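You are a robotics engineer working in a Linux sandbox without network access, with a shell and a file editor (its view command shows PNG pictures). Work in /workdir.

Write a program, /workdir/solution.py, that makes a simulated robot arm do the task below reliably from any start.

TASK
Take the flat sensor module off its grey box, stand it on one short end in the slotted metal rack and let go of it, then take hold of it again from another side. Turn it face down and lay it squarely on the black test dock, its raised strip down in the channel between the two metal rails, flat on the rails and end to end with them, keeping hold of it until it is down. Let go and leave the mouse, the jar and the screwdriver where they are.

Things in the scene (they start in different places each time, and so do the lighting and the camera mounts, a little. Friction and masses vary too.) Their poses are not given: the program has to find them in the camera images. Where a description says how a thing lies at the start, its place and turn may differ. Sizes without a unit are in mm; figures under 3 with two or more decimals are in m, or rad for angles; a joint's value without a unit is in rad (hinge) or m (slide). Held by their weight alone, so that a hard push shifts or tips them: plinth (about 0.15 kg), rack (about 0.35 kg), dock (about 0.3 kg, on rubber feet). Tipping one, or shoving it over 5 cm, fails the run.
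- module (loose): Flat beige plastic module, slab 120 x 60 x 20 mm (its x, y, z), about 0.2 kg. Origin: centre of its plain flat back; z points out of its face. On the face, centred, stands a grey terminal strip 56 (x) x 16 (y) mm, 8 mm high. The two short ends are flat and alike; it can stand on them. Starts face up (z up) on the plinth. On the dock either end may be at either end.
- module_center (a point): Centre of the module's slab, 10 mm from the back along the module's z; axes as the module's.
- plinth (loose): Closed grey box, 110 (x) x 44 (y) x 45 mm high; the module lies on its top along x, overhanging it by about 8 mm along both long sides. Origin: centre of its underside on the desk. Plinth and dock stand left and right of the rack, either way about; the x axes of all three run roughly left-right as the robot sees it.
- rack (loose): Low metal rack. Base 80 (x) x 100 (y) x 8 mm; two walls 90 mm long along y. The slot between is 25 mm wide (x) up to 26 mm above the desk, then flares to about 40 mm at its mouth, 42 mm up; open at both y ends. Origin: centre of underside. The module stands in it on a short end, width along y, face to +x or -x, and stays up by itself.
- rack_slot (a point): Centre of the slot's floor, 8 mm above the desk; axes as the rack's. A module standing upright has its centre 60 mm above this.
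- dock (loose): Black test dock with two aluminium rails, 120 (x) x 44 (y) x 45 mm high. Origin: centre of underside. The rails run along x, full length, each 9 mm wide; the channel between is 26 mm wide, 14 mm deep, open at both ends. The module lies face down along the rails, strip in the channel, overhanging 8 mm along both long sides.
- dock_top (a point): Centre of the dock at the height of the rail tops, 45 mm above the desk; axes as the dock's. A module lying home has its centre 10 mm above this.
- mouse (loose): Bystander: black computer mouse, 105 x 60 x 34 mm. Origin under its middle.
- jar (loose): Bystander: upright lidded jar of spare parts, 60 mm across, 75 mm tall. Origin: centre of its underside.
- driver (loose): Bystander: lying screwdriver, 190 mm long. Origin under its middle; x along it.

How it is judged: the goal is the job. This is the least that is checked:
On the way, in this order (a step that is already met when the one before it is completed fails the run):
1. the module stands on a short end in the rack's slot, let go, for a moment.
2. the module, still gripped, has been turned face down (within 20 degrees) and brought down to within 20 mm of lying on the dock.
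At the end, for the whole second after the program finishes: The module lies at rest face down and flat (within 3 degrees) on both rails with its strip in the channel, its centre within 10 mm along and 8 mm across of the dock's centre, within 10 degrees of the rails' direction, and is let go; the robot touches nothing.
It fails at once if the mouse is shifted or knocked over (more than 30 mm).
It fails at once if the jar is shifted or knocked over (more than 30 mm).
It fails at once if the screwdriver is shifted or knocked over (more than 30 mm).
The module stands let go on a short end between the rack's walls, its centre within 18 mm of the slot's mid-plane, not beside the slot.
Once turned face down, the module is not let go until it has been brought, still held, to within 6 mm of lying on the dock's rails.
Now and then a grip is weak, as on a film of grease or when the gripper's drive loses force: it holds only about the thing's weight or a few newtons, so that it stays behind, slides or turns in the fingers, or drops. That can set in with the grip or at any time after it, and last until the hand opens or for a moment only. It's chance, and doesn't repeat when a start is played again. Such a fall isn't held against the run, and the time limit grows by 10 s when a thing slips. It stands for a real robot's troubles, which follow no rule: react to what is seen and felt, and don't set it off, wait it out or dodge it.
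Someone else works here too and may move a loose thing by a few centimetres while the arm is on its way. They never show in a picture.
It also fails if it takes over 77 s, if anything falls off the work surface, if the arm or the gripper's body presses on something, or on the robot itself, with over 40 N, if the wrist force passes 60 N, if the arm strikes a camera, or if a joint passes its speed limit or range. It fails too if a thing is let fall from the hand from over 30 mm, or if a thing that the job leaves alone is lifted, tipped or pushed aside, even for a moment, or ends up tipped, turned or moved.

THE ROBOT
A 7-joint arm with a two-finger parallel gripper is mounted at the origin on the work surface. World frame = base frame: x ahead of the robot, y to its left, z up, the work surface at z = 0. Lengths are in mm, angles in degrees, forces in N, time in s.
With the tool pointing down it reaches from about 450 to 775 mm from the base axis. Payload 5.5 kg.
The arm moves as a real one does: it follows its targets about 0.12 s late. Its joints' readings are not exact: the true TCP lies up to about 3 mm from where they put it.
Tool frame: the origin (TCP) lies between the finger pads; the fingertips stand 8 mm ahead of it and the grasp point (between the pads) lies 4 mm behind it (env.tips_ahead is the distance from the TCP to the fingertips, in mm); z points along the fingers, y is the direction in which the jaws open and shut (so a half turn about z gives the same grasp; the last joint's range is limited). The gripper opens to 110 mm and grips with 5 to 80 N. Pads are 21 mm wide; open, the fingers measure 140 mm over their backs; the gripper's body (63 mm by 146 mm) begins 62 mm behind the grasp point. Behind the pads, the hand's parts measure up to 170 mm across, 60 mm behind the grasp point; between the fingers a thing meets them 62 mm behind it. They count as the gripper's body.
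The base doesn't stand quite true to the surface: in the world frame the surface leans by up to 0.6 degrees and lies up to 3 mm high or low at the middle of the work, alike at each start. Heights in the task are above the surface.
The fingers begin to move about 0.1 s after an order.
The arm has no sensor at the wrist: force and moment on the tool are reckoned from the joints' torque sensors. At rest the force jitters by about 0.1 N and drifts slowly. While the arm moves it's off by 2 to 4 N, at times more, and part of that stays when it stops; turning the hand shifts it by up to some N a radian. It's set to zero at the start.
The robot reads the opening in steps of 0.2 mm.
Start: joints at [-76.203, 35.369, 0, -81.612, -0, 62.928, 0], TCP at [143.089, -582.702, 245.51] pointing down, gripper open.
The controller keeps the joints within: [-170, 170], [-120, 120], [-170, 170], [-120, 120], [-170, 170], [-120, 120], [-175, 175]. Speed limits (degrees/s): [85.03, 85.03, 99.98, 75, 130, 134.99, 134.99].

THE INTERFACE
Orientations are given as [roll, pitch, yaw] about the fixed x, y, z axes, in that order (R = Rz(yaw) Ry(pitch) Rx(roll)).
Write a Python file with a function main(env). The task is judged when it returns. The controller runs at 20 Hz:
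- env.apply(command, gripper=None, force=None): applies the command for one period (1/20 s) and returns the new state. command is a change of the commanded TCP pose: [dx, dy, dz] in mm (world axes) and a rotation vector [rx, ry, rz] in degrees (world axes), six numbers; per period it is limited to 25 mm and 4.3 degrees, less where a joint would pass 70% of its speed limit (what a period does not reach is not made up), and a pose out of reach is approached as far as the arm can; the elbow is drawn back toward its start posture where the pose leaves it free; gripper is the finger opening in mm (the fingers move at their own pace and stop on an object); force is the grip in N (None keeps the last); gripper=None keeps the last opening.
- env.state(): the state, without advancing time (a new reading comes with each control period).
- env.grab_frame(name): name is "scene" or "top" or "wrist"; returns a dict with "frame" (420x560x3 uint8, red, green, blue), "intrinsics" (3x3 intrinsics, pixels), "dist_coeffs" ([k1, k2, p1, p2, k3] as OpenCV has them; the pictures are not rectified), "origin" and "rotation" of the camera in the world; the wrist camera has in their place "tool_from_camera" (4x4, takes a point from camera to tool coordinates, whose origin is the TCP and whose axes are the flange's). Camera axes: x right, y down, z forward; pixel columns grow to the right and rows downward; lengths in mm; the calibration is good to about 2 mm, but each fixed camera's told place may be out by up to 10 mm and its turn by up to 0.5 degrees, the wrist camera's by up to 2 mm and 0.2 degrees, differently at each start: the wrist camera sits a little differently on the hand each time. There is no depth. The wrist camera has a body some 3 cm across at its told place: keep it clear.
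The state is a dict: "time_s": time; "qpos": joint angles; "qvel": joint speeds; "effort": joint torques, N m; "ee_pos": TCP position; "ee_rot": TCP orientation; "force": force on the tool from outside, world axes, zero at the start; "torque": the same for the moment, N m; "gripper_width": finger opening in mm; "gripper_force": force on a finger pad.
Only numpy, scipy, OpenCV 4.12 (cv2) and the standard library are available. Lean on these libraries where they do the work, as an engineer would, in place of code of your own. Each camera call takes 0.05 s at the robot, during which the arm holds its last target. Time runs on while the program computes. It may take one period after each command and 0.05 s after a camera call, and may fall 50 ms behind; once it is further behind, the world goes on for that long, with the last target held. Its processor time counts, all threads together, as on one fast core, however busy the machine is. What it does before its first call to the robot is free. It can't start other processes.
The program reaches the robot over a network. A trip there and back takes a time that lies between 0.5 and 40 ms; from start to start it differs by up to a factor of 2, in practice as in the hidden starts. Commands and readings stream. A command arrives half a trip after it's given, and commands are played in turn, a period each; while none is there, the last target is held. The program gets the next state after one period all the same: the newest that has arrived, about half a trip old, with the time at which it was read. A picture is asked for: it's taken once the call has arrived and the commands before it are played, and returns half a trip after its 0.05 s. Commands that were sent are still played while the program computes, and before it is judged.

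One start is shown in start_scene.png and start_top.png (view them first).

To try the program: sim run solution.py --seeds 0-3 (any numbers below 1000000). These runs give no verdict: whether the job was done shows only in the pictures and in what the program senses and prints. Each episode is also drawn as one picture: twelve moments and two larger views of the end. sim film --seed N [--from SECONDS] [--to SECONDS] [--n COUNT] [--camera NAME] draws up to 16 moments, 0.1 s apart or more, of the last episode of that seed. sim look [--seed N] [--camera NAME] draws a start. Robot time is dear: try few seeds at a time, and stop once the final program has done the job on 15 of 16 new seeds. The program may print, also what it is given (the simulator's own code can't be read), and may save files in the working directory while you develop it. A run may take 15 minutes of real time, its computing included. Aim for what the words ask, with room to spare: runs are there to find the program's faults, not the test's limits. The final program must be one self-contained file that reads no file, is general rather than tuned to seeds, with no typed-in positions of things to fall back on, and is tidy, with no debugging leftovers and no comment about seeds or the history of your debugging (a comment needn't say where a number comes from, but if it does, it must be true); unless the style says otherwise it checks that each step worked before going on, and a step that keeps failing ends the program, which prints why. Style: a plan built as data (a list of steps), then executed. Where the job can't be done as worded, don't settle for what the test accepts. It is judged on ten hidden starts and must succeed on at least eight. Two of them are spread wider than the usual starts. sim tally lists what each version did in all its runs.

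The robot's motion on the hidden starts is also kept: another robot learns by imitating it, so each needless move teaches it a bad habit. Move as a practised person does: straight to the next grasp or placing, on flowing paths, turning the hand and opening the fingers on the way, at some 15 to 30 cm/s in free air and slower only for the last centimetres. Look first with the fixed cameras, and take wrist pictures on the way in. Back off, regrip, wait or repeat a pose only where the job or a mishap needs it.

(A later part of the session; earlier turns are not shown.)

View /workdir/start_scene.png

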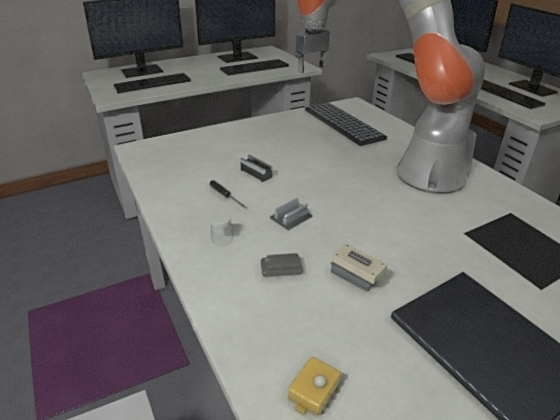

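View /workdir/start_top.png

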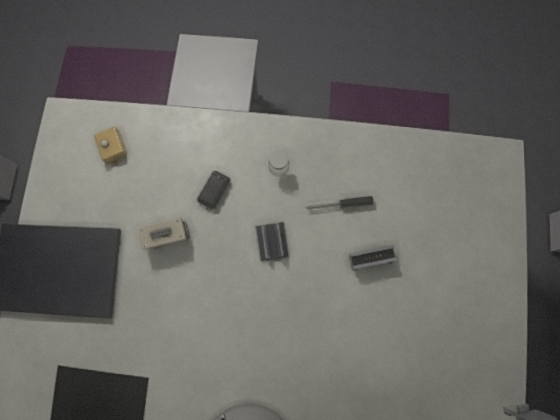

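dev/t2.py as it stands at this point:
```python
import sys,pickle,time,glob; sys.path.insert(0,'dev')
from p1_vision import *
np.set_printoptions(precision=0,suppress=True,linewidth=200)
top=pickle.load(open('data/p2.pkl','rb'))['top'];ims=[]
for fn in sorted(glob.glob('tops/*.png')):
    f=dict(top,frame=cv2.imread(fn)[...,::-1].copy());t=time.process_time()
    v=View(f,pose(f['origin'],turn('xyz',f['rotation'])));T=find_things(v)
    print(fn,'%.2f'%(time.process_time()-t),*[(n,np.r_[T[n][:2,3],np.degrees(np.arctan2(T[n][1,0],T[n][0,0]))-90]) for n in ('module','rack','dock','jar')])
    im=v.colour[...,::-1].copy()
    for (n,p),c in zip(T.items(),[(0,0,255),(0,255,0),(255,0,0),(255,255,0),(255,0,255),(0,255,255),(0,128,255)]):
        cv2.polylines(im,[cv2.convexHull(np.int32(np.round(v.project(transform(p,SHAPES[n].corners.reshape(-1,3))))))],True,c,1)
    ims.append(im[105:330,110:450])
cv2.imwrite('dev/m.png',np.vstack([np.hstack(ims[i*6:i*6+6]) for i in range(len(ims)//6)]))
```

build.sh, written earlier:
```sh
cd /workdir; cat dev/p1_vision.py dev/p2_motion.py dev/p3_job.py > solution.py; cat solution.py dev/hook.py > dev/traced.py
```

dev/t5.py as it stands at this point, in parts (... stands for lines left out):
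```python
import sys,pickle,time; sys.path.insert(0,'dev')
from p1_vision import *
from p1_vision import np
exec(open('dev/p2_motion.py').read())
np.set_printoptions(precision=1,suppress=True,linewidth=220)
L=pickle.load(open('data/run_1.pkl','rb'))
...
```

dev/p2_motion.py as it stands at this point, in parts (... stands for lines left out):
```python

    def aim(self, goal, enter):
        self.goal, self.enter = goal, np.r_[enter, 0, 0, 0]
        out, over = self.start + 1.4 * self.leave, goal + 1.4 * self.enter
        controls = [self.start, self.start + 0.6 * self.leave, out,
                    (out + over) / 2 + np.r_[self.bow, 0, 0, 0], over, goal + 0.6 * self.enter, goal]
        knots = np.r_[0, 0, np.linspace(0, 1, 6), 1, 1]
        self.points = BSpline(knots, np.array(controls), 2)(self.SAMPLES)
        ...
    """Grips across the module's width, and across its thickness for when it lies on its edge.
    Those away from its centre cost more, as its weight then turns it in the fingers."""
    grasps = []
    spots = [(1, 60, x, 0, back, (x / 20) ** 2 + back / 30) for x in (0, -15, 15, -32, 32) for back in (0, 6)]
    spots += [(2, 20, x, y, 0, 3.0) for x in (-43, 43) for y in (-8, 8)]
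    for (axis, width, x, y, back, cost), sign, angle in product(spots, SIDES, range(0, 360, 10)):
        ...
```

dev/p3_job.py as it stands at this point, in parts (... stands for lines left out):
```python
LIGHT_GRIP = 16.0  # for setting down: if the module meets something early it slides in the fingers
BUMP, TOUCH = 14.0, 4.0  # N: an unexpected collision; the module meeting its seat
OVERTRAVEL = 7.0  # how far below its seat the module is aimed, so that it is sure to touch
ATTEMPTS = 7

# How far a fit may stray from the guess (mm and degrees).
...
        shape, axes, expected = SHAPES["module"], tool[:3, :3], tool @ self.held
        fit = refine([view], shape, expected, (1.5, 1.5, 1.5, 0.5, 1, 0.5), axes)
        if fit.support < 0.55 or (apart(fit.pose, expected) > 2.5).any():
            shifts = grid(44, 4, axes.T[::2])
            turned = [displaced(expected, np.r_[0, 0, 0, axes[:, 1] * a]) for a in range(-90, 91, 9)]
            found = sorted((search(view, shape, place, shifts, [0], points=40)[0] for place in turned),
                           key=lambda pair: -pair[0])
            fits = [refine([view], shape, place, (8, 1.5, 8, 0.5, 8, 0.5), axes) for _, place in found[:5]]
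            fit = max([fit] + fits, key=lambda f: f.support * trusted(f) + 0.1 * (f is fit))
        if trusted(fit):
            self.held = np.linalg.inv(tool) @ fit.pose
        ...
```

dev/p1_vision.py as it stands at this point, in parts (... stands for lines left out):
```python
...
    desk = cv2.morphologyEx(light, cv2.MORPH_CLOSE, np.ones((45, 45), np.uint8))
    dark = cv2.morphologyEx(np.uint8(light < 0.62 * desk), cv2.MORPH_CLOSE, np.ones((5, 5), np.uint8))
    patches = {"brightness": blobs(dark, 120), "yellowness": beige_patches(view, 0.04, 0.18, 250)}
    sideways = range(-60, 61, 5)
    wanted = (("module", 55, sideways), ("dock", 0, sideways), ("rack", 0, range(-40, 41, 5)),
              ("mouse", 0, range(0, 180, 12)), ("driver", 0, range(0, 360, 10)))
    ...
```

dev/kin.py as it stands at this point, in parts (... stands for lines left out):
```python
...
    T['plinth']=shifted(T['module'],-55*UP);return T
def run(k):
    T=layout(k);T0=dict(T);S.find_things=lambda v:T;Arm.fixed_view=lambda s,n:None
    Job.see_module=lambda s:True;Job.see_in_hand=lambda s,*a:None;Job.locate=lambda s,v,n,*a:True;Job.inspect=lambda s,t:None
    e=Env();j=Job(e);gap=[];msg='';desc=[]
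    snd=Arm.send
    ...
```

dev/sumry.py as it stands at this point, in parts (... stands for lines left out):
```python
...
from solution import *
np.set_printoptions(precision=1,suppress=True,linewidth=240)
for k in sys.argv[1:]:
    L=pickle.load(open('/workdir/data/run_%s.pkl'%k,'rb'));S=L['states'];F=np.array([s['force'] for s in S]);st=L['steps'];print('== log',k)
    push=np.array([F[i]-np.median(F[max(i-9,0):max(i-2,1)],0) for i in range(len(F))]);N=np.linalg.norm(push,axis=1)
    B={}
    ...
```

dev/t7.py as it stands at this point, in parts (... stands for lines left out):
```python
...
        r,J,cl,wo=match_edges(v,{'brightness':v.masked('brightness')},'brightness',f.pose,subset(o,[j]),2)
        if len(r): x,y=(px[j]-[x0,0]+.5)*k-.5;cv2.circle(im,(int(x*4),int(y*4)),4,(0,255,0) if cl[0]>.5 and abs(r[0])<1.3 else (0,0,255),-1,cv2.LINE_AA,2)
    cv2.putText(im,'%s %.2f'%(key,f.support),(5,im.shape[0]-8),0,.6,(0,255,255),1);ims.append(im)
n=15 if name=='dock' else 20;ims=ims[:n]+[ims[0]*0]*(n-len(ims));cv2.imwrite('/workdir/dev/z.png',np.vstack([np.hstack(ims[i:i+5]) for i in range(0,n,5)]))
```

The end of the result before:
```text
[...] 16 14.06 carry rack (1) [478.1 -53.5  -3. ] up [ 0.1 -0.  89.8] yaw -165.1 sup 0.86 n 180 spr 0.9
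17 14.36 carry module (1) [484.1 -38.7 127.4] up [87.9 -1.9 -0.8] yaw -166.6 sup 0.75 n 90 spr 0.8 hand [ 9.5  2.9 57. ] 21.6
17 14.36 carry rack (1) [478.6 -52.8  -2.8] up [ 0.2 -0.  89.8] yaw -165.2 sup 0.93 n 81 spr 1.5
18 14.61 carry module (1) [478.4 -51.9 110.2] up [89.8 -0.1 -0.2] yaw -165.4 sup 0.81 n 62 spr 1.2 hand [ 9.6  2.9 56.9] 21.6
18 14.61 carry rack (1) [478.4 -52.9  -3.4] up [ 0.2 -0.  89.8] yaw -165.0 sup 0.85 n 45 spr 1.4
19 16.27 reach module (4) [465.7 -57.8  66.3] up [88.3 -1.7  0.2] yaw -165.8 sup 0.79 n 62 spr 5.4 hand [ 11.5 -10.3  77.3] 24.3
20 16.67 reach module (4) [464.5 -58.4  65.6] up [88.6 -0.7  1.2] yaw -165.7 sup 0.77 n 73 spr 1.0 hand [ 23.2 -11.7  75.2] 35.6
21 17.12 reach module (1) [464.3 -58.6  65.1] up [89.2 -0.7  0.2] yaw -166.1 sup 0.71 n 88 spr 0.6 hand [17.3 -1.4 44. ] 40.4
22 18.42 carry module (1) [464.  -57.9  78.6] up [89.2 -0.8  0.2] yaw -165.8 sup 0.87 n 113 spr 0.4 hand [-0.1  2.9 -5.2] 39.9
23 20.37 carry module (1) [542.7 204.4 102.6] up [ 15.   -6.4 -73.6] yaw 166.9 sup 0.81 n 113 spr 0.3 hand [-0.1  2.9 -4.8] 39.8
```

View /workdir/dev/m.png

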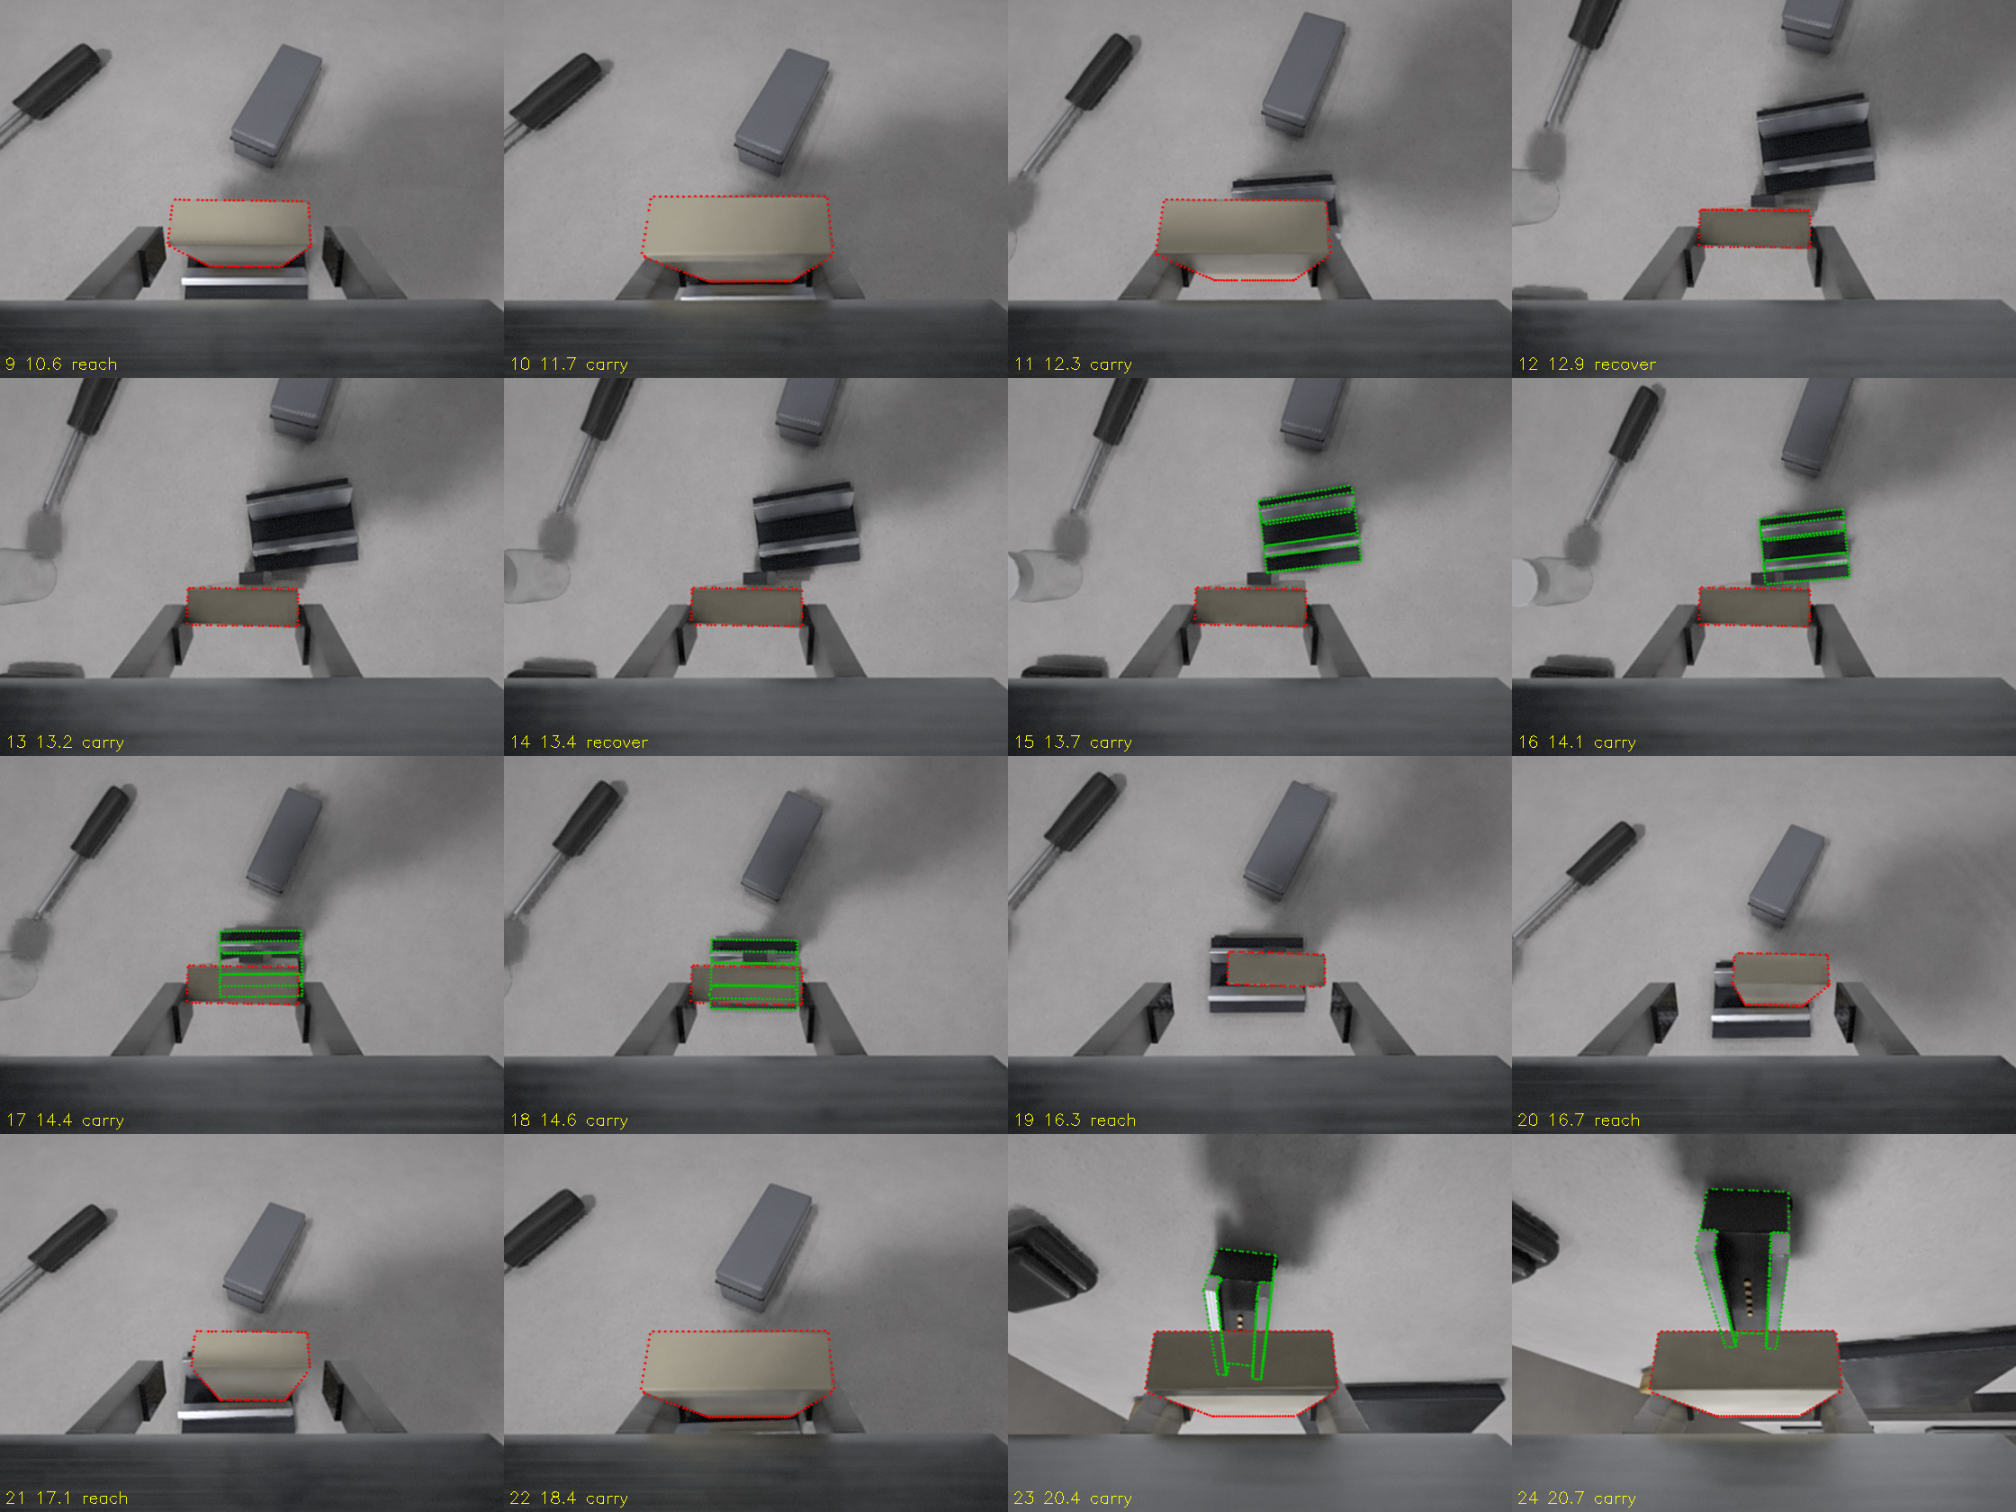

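```bash
cd /workdir; python3 - <<'E'
s=open('dev/p2_motion.py').read()
s=s.replace("self.start + 1.4 * self.leave, goal + 1.4 * self.enter","self.start + 1.7 * self.leave, goal + 1.7 * self.enter").replace("0.6 * self.leave","0.3 * self.leave").replace("0.6 * self.enter","0.3 * self.enter")
s=s.replace("+ back / 30)","+ back / 12)")
open('dev/p2_motion.py','w').write(s)
s=open('dev/p3_job.py').read()
a=s.index("            shifts = grid(44");b=s.index("            fit = max([fit] + fits")
s=s[:a]+'''            shifts, found = grid(64, 4, axes.T[::2]), []
            for degrees in range(-90, 91, 9):
                turned = displaced(expected, np.r_[0, 0, 0, axes[:, 1] * degrees])
                found += search(view, shape, turned, shifts, [0], peaks=1 if degrees else 3, points=40)
            found.sort(key=lambda pair: -pair[0])
            fits = [refine([view], shape, place, (8, 1.5, 8, 0.5, 8, 0.5), axes) for _, place in found[:7]]
'''+s[b:]
s=s.replace("ATTEMPTS = 7","ATTEMPTS = 8")
open('dev/p3_job.py','w').write(s)
s=open('dev/p1_vision.py').read()
s=s.replace("sideways = range(-60, 61, 5)","sideways = range(-70, 71, 5)")
open('dev/p1_vision.py','w').write(s)
t=open('dev/kin.py').read().replace("Job.locate=lambda s,v,n,*a:True","Job.locate=lambda s,v,n,*a:s.sighted.add(n);Job.is_seated=lambda s,f:True");open('dev/kin.py','w').write(t)
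E
sh dev/build.sh; OMP_NUM_THREADS=1 python3 dev/kin.py 300; OMP_NUM_THREADS=1 python3 dev/t2.py > /dev/null; sim run dev/traced.py --seeds 26-29
cat > dev/prof.py <<'E'
import sys,pickle,numpy as np,cv2
from scipy.spatial.transform import Rotation as R
rows=[]
for k in sys.argv[1:]:
    L=pickle.load(open('/workdir/data/run_%s.pkl'%k,'rb'));S=L['states'];t=np.array([s['time_s'] for s in S]);p=np.array([s['ee_pos'] for s in S]);r=R.from_euler('xyz',[s['ee_rot'] for s in S],True)
    dt=np.diff(t)+1e-9;v=np.linalg.norm(np.diff(p,axis=0),axis=1)/dt;w=np.degrees((r[1:]*r[:-1].inv()).magnitude())/dt
    im=np.full((330,1800,3),255,np.uint8)
    for y in(100,200,300): cv2.line(im,(0,325-y),(1800,325-y),(220,220,220))
    for y,c in((v,(255,0,0)),(w*2,(0,0,255)),(p[1:,2],(0,150,0))): cv2.polylines(im,[np.int32(np.c_[t[1:]*90,325-y])],False,c,1,cv2.LINE_AA)
    for s in L['steps']: cv2.putText(im,s[0][:4],(int(s[1]*90),12+12*(s[0] in('carry','reach'))),0,.4,(0,0,0))
    rows.append(im)
cv2.imwrite('/workdir/dev/z.png',np.vstack(rows))
E
python3 dev/prof.py 30 31 32 33; python3 dev/sumry.py 30 31 32 33
```

View /workdir/dev/z.png

View /workdir/dev/m.png

```text
8 17.9s 0 q4 -117 q6 34..82 q7 167 q3 39 [31.  8. 17. 16.] 30/50 60/88 50/88 40/89 [416. 184. -39.] [463.  29.  -2.] [ 498. -271.   -1.] 
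25 19.2s 0 q4 -119 q6 10..81 q7 150 q3 58 [  7.  -2.   7. -10.] 30/97 60/69 50/69 40/79 [585. 331.   8.] [459. 111. -21.] [ 502. -148.  -10.] 
26 15.2s 0 q4 -116 q6 -4..71 q7 128 q3 28 [24.  4. 17. 16.] 30/116 60/80 50/80 40/103 [ 407. -382.   26.] [595.  -8.  -9.] [479. 185.  14.] 
39 17.4s 2 q4 -115 q6 19..100 q7 131 q3 42 [31.  8. 18. 16.] 40/238 50/272 50/272 40/248 [ 475. -199.  -31.] [509.  45.   3.] [511. 289. -21.] 
43 19.9s 0 q4 -112 q6 43..95 q7 129 q3 45 [38.  8. 18. 11.] 40/231 50/266^ 60/86 30/91 [402. 281. -38.] [516. -21.  -4.] [ 558. -358.    2.] 
49 18.2s 0 q4 -114 q6 27..101 q7 143 q3 52 [31.  8. 17. 10.] 40/120 50/85^ 50/265 40/279 [ 381. -371.   31.] [450.  91.  -5.] [558. 345.   9.] 
59 16.8s 0 q4 -117 q6 42..104 q7 165 q3 30 [29.  8.  9. 16.] 50/45 40/76 50/76 40/101 [473. 179. -45.] [598. -24. -14.] [ 458. -212.   11.] 
65 17.4s 0 q4 -106 q6 27..104 q7 137 q3 55 [31.  8. 17. 10.] 40/126 50/74^ 50/254 40/266 [ 403. -368.   37.] [542.  48. -16.] [505. 278.  -3.] 
77 15.7s 0 q4 -114 q6 1..67 q7 126 q3 29 [24.  4. 17. 16.] 30/117 60/82 50/82 40/104 [ 478. -287.   27.] [578. -67.  -7.] [416. 211.  15.] 
81 16.0s 0 q4 -115 q6 0..95 q7 117 q3 37 [24.  4. 17. 16.] 30/126 60/110 50/110 40/79 [ 501. -279.   37.] [624.   3.  21.] [642. 365. -10.] 
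91 17.7s 1 q4 -114 q6 32..84 q7 141 q3 36 [21.  8.  9. 16.] 40/287 50/279 40/279 50/284 [ 425. -189.   18.] [447.  92.   9.] [475. 309.  14.] 
103 20.4s 0 q4 -114 q6 23..105 q7 138 q3 56 [31.  8. 17. 10.] 40/239 50/287^ 50/107 40/99 [388. 388. -31.] [531. -81.  18.] [ 562. -241.   10.] 
113 17.2s 0 q4 -106 q6 11..89 q7 131 q3 53 [31.  8. 17. 10.] 40/131 50/258^ 50/78 40/71 [ 388. -236.   41.] [507.  37. -11.] [580. 326. -19.] 
122 17.5s 0 q4 -96 q6 25..96 q7 127 q3 47 [31.  8. 17. 10.] 40/128 50/278^ 50/98 40/78 [ 445. -252.   39.] [551. -18.   8.] [619. 343. -12.] 
135 15.7s 0 q4 -116 q6 -5..74 q7 126 q3 36 [24.  4. 17. 16.] 30/126 60/111 50/111 40/94 [ 446. -347.   37.] [510. 104.  21.] [536. 345.   4.] 
139 19.4s 0 q4 -112 q6 42..102 q7 126 q3 44 [14.  8.  9. 10.] 40/225 50/279^ 40/99 50/102 [397. 351. -44.] [ 665. -105.   10.] [ 457. -247.   12.] 
175 18.4s 5 q4 -119 q6 17..79 q7 150 q3 48 [27.  8. 14. 15.] 40/117 50/69 50/69 40/81 [408. 201.  27.] [ 572. -111.  -20.] [ 456. -312.   -9.] 
177 18.9s 0 q4 -116 q6 20..111 q7 166 q3 38 [29.  8.  9. 16.] 50/71 40/260 50/260 40/283 [373. 389. -19.] [581. -26. -10.] [ 602. -344.   13.] 
188 20.3s 15 q4 -119 q6 17..90 q7 151 q3 52 [38.  7. 18. 15.] 40/121 50/73 60/73 30/88 [382. 239.  32.] [513.   0. -17.] [ 591. -343.   -1.] 
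207 15.7s 0 q4 -116 q6 -4..79 q7 135 q3 34 [24.  4. 17. 16.] 30/129 60/71 50/71 40/112 [ 465. -335.   40.] [551.  44. -18.] [490. 191.  23.] 
210 19.8s 0 q4 -118 q6 7..83 q7 148 q3 61 [24.  4. 17. 16.] 30/117 60/69 50/69 40/79 [397. 310.  28.] [475. 125. -21.] [ 451. -358.  -10.] 
221 16.9s 0 q4 -96 q6 45..93 q7 130 q3 41 [14.  8.  9.  9.] 30/134 60/105^ 40/285 50/260 [ 474. -284.   45.] [599.  96.  15.] [516. 204.  -9.] 
223 19.3s 11 q4 -119 q6 11..76 q7 142 q3 40 [24.  4. 17.  4.] 30/245 60/288 50/288 40/274 [582. 358. -24.] [ 447. -102.   19.] [ 455. -300.    5.] 
257 19.7s 0 q4 -115 q6 38..98 q7 132 q3 47 [31.  8. 17. 10.] 40/229 50/264^ 50/84 40/75 [421. 277. -40.] [ 505. -104.   -5.] [ 556. -255.  -14.] 
258 19.1s 5 q4 -119 q6 -6..65 q7 134 q3 40 [22.  3. 10. 12.] 30/234 60/286 40/286 50/280 [420. 374. -35.] [448.  44.  17.] [ 592. -292.   11.] 
260 18.4s 0 q4 -119 q6 13..74 q7 140 q3 43 [24.  4. 17. 16.] 30/314 60/290 50/290 40/287 [423. 212.  45.] [455. -66.  20.] [ 583. -329.   17.] 
269 18.4s 0 q4 -117 q6 16..79 q7 143 q3 50 [24.  4. 17. 16.] 30/283 60/287 50/287 40/267 [ 437. -330.   13.] [ 468. -125.   17.] [454. 206.  -2.] 
294 19.8s 0 q4 -117 q6 -4..72 q7 129 q3 40 [24.  4. 17. 16.] 30/229 60/109 50/109 40/76 [469. 328. -40.] [476. 109.  20.] [ 456. -288.  -13.] 
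297 15.7s 0 q4 -115 q6 -5..62 q7 131 q3 32 [24.  4. 17. 16.] 30/125 60/81 50/81 40/105 [ 418. -392.   36.] [509. -52.  -9.] [536. 356.  16.] 
[15. 18. 20.]
seed 26: ran (20.12 s, 0.42 s of it while the program computed)
  peaks (forces smoothed over 0.04 s; joint_speed as a share of its limit): {'wrist_N': 10.97, 'joint_speed': 0.68}
  printed:
    The module lies face down on the dock.
    log 33 plan@0.0 reach@0.0 grip@6.1 carry@6.4 release@10.6 reach@10.8 grip@14.4 carry@14.8 release@17.9 withdraw@18.1 inspect@18.8
seed 27: ran (17.37 s, 0.33 s of it while the program computed)
  peaks (forces smoothed over 0.04 s; joint_speed as a share of its limit): {'wrist_N': 15.68, 'joint_speed': 0.65}; upsets: ['rack was moved 32 mm at 2.8 s']
  printed:
    The module lies face down on the dock.
    log 30 plan@0.0 reach@0.0 grip@4.1 carry@4.4 release@8.3 reach@8.5 grip@11.1 carry@11.4 release@15.2 withdraw@15.4 inspect@16.0
seed 28: ran (18.79 s, 0.31 s of it while the program computed)
  peaks (forces smoothed over 0.04 s; joint_speed as a share of its limit): {'wrist_N': 10.82, 'joint_speed': 0.62}
  printed:
    The module lies face down on the dock.
    log 31 plan@0.0 reach@0.0 grip@5.0 carry@5.3 release@8.8 reach@9.0 grip@11.8 carry@12.1 release@16.6 withdraw@16.8 inspect@17.4
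seed 29: ran (18.23 s, 0.4 s of it while the program computed)
  peaks (forces smoothed over 0.04 s; joint_speed as a share of its limit): {'wrist_N': 9.4, 'joint_speed': 0.67}
  printed:
    The module lies face down on the dock.
    log 32 plan@0.0 reach@0.0 grip@5.0 carry@5.3 release@8.6 reach@8.8 grip@11.4 carry@11.7 release@16.0 withdraw@16.2 inspect@16.9
seed 26 drawn, picture: /workdir/pics/film_35_26.png
seed 27 drawn, picture: /workdir/pics/film_35_27.png
seed 28 drawn, picture: /workdir/pics/film_35_28.png
seed 29 drawn, picture: /workdir/pics/film_35_29.png
4 run
== log 30
  reach   push 2.8 | m0.99 m0.98 m0.80 | 
  carry   push 3.6 | m1.00 m0.98 r0.27! m0.96 r0.88 m0.99 r0.81 | rack off [ 0.6 -0.   0.7]  endpush [-0.  14.2 19.3  5.8 -0.1] slip [1.6 0.2]
  reach   push 3.0 | m0.92 | 
  carry   push 4.7 | m0.85 m0.74 d0.84 m0.82 d0.82 m0.88 d0.80 | dock off [ 0.2 -0.1 -0.7]  endpush [ 3.8 10.8 18.8  5.   0.6] slip [0.4 0.3]
  inspect push 0.0 | m1.00 | final [ 0.9 -0.1 -1. ] tilt 0.5 yaw 0.1
== log 31
  reach   push 4.0 | m0.92! m0.97 m0.96 | 
  carry   push 5.5 | m0.97 m0.97 r0.65 m0.94 r0.77 m1.00 r0.78 | rack off [0.6 0.  1.6]  endpush [-0.  11.2 15.4  6.4  1.7] slip [2.  0.6]
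  reach   push 3.1 | m0.94 | 
  carry   push 5.4 | m0.77 m0.95 d0.59 m0.95 d0.83 m0.94 d0.73 | dock off [ 0.   0.  -1.2]  endpush [ 1.3  4.5  4.4  2.5 -0.2] slip [0.7 0.5]
  inspect push 0.0 | m0.92 | final [ 0.1  0.2 -2.2] tilt 0.7 yaw 0.2
== log 32
  reach   push 3.8 | m0.99! m0.89 m1.00 | 
  carry   push 5.6 | m1.00 m1.00 r0.68 m0.95 r0.78 m0.96 r0.65 | rack off [ 0.6 -0.   2. ]  endpush [-0.5  7.3 13.2  3.   0.1] slip [1.4 0.3]
  reach   push 2.9 | m1.00 | 
  carry   push 5.4 | m0.95 m0.94 d0.90 m0.93 d0.66 m0.95 d0.73 | dock off [ 0.  -0.  -0.2]  endpush [ 2.7  4.2  8.2  2.  -0. ] slip [0.8 0.3]
  inspect push 0.0 | m0.99 | final [-0.2 -0.2 -0.5] tilt 0.7 yaw -0.0
== log 33
  reach   push 2.7 | m0.87 m0.93 m1.00 | 
  carry   push 5.2 | m1.00 m1.00 r0.40! m1.00 r0.73 m0.96 r0.72 | rack off [-0.7  0.   1.5]  endpush [-0.1  8.9 13.9  5.3  0.7] slip [2.9 0.5]
  reach   push 2.8 | m0.92 | 
  carry   push 4.8 | m0.81 m0.85 d0.76 m0.84 d0.83 m0.83 d0.88 | dock off [-0.1 -0.1  2.9]  endpush [-0.   6.2 16.3  5.7  2.4] slip [0.5 0.2]
  inspect push 0.0 | m0.95 | final [-0.5  0.1  2.6] tilt 1.2 yaw -0.2
```

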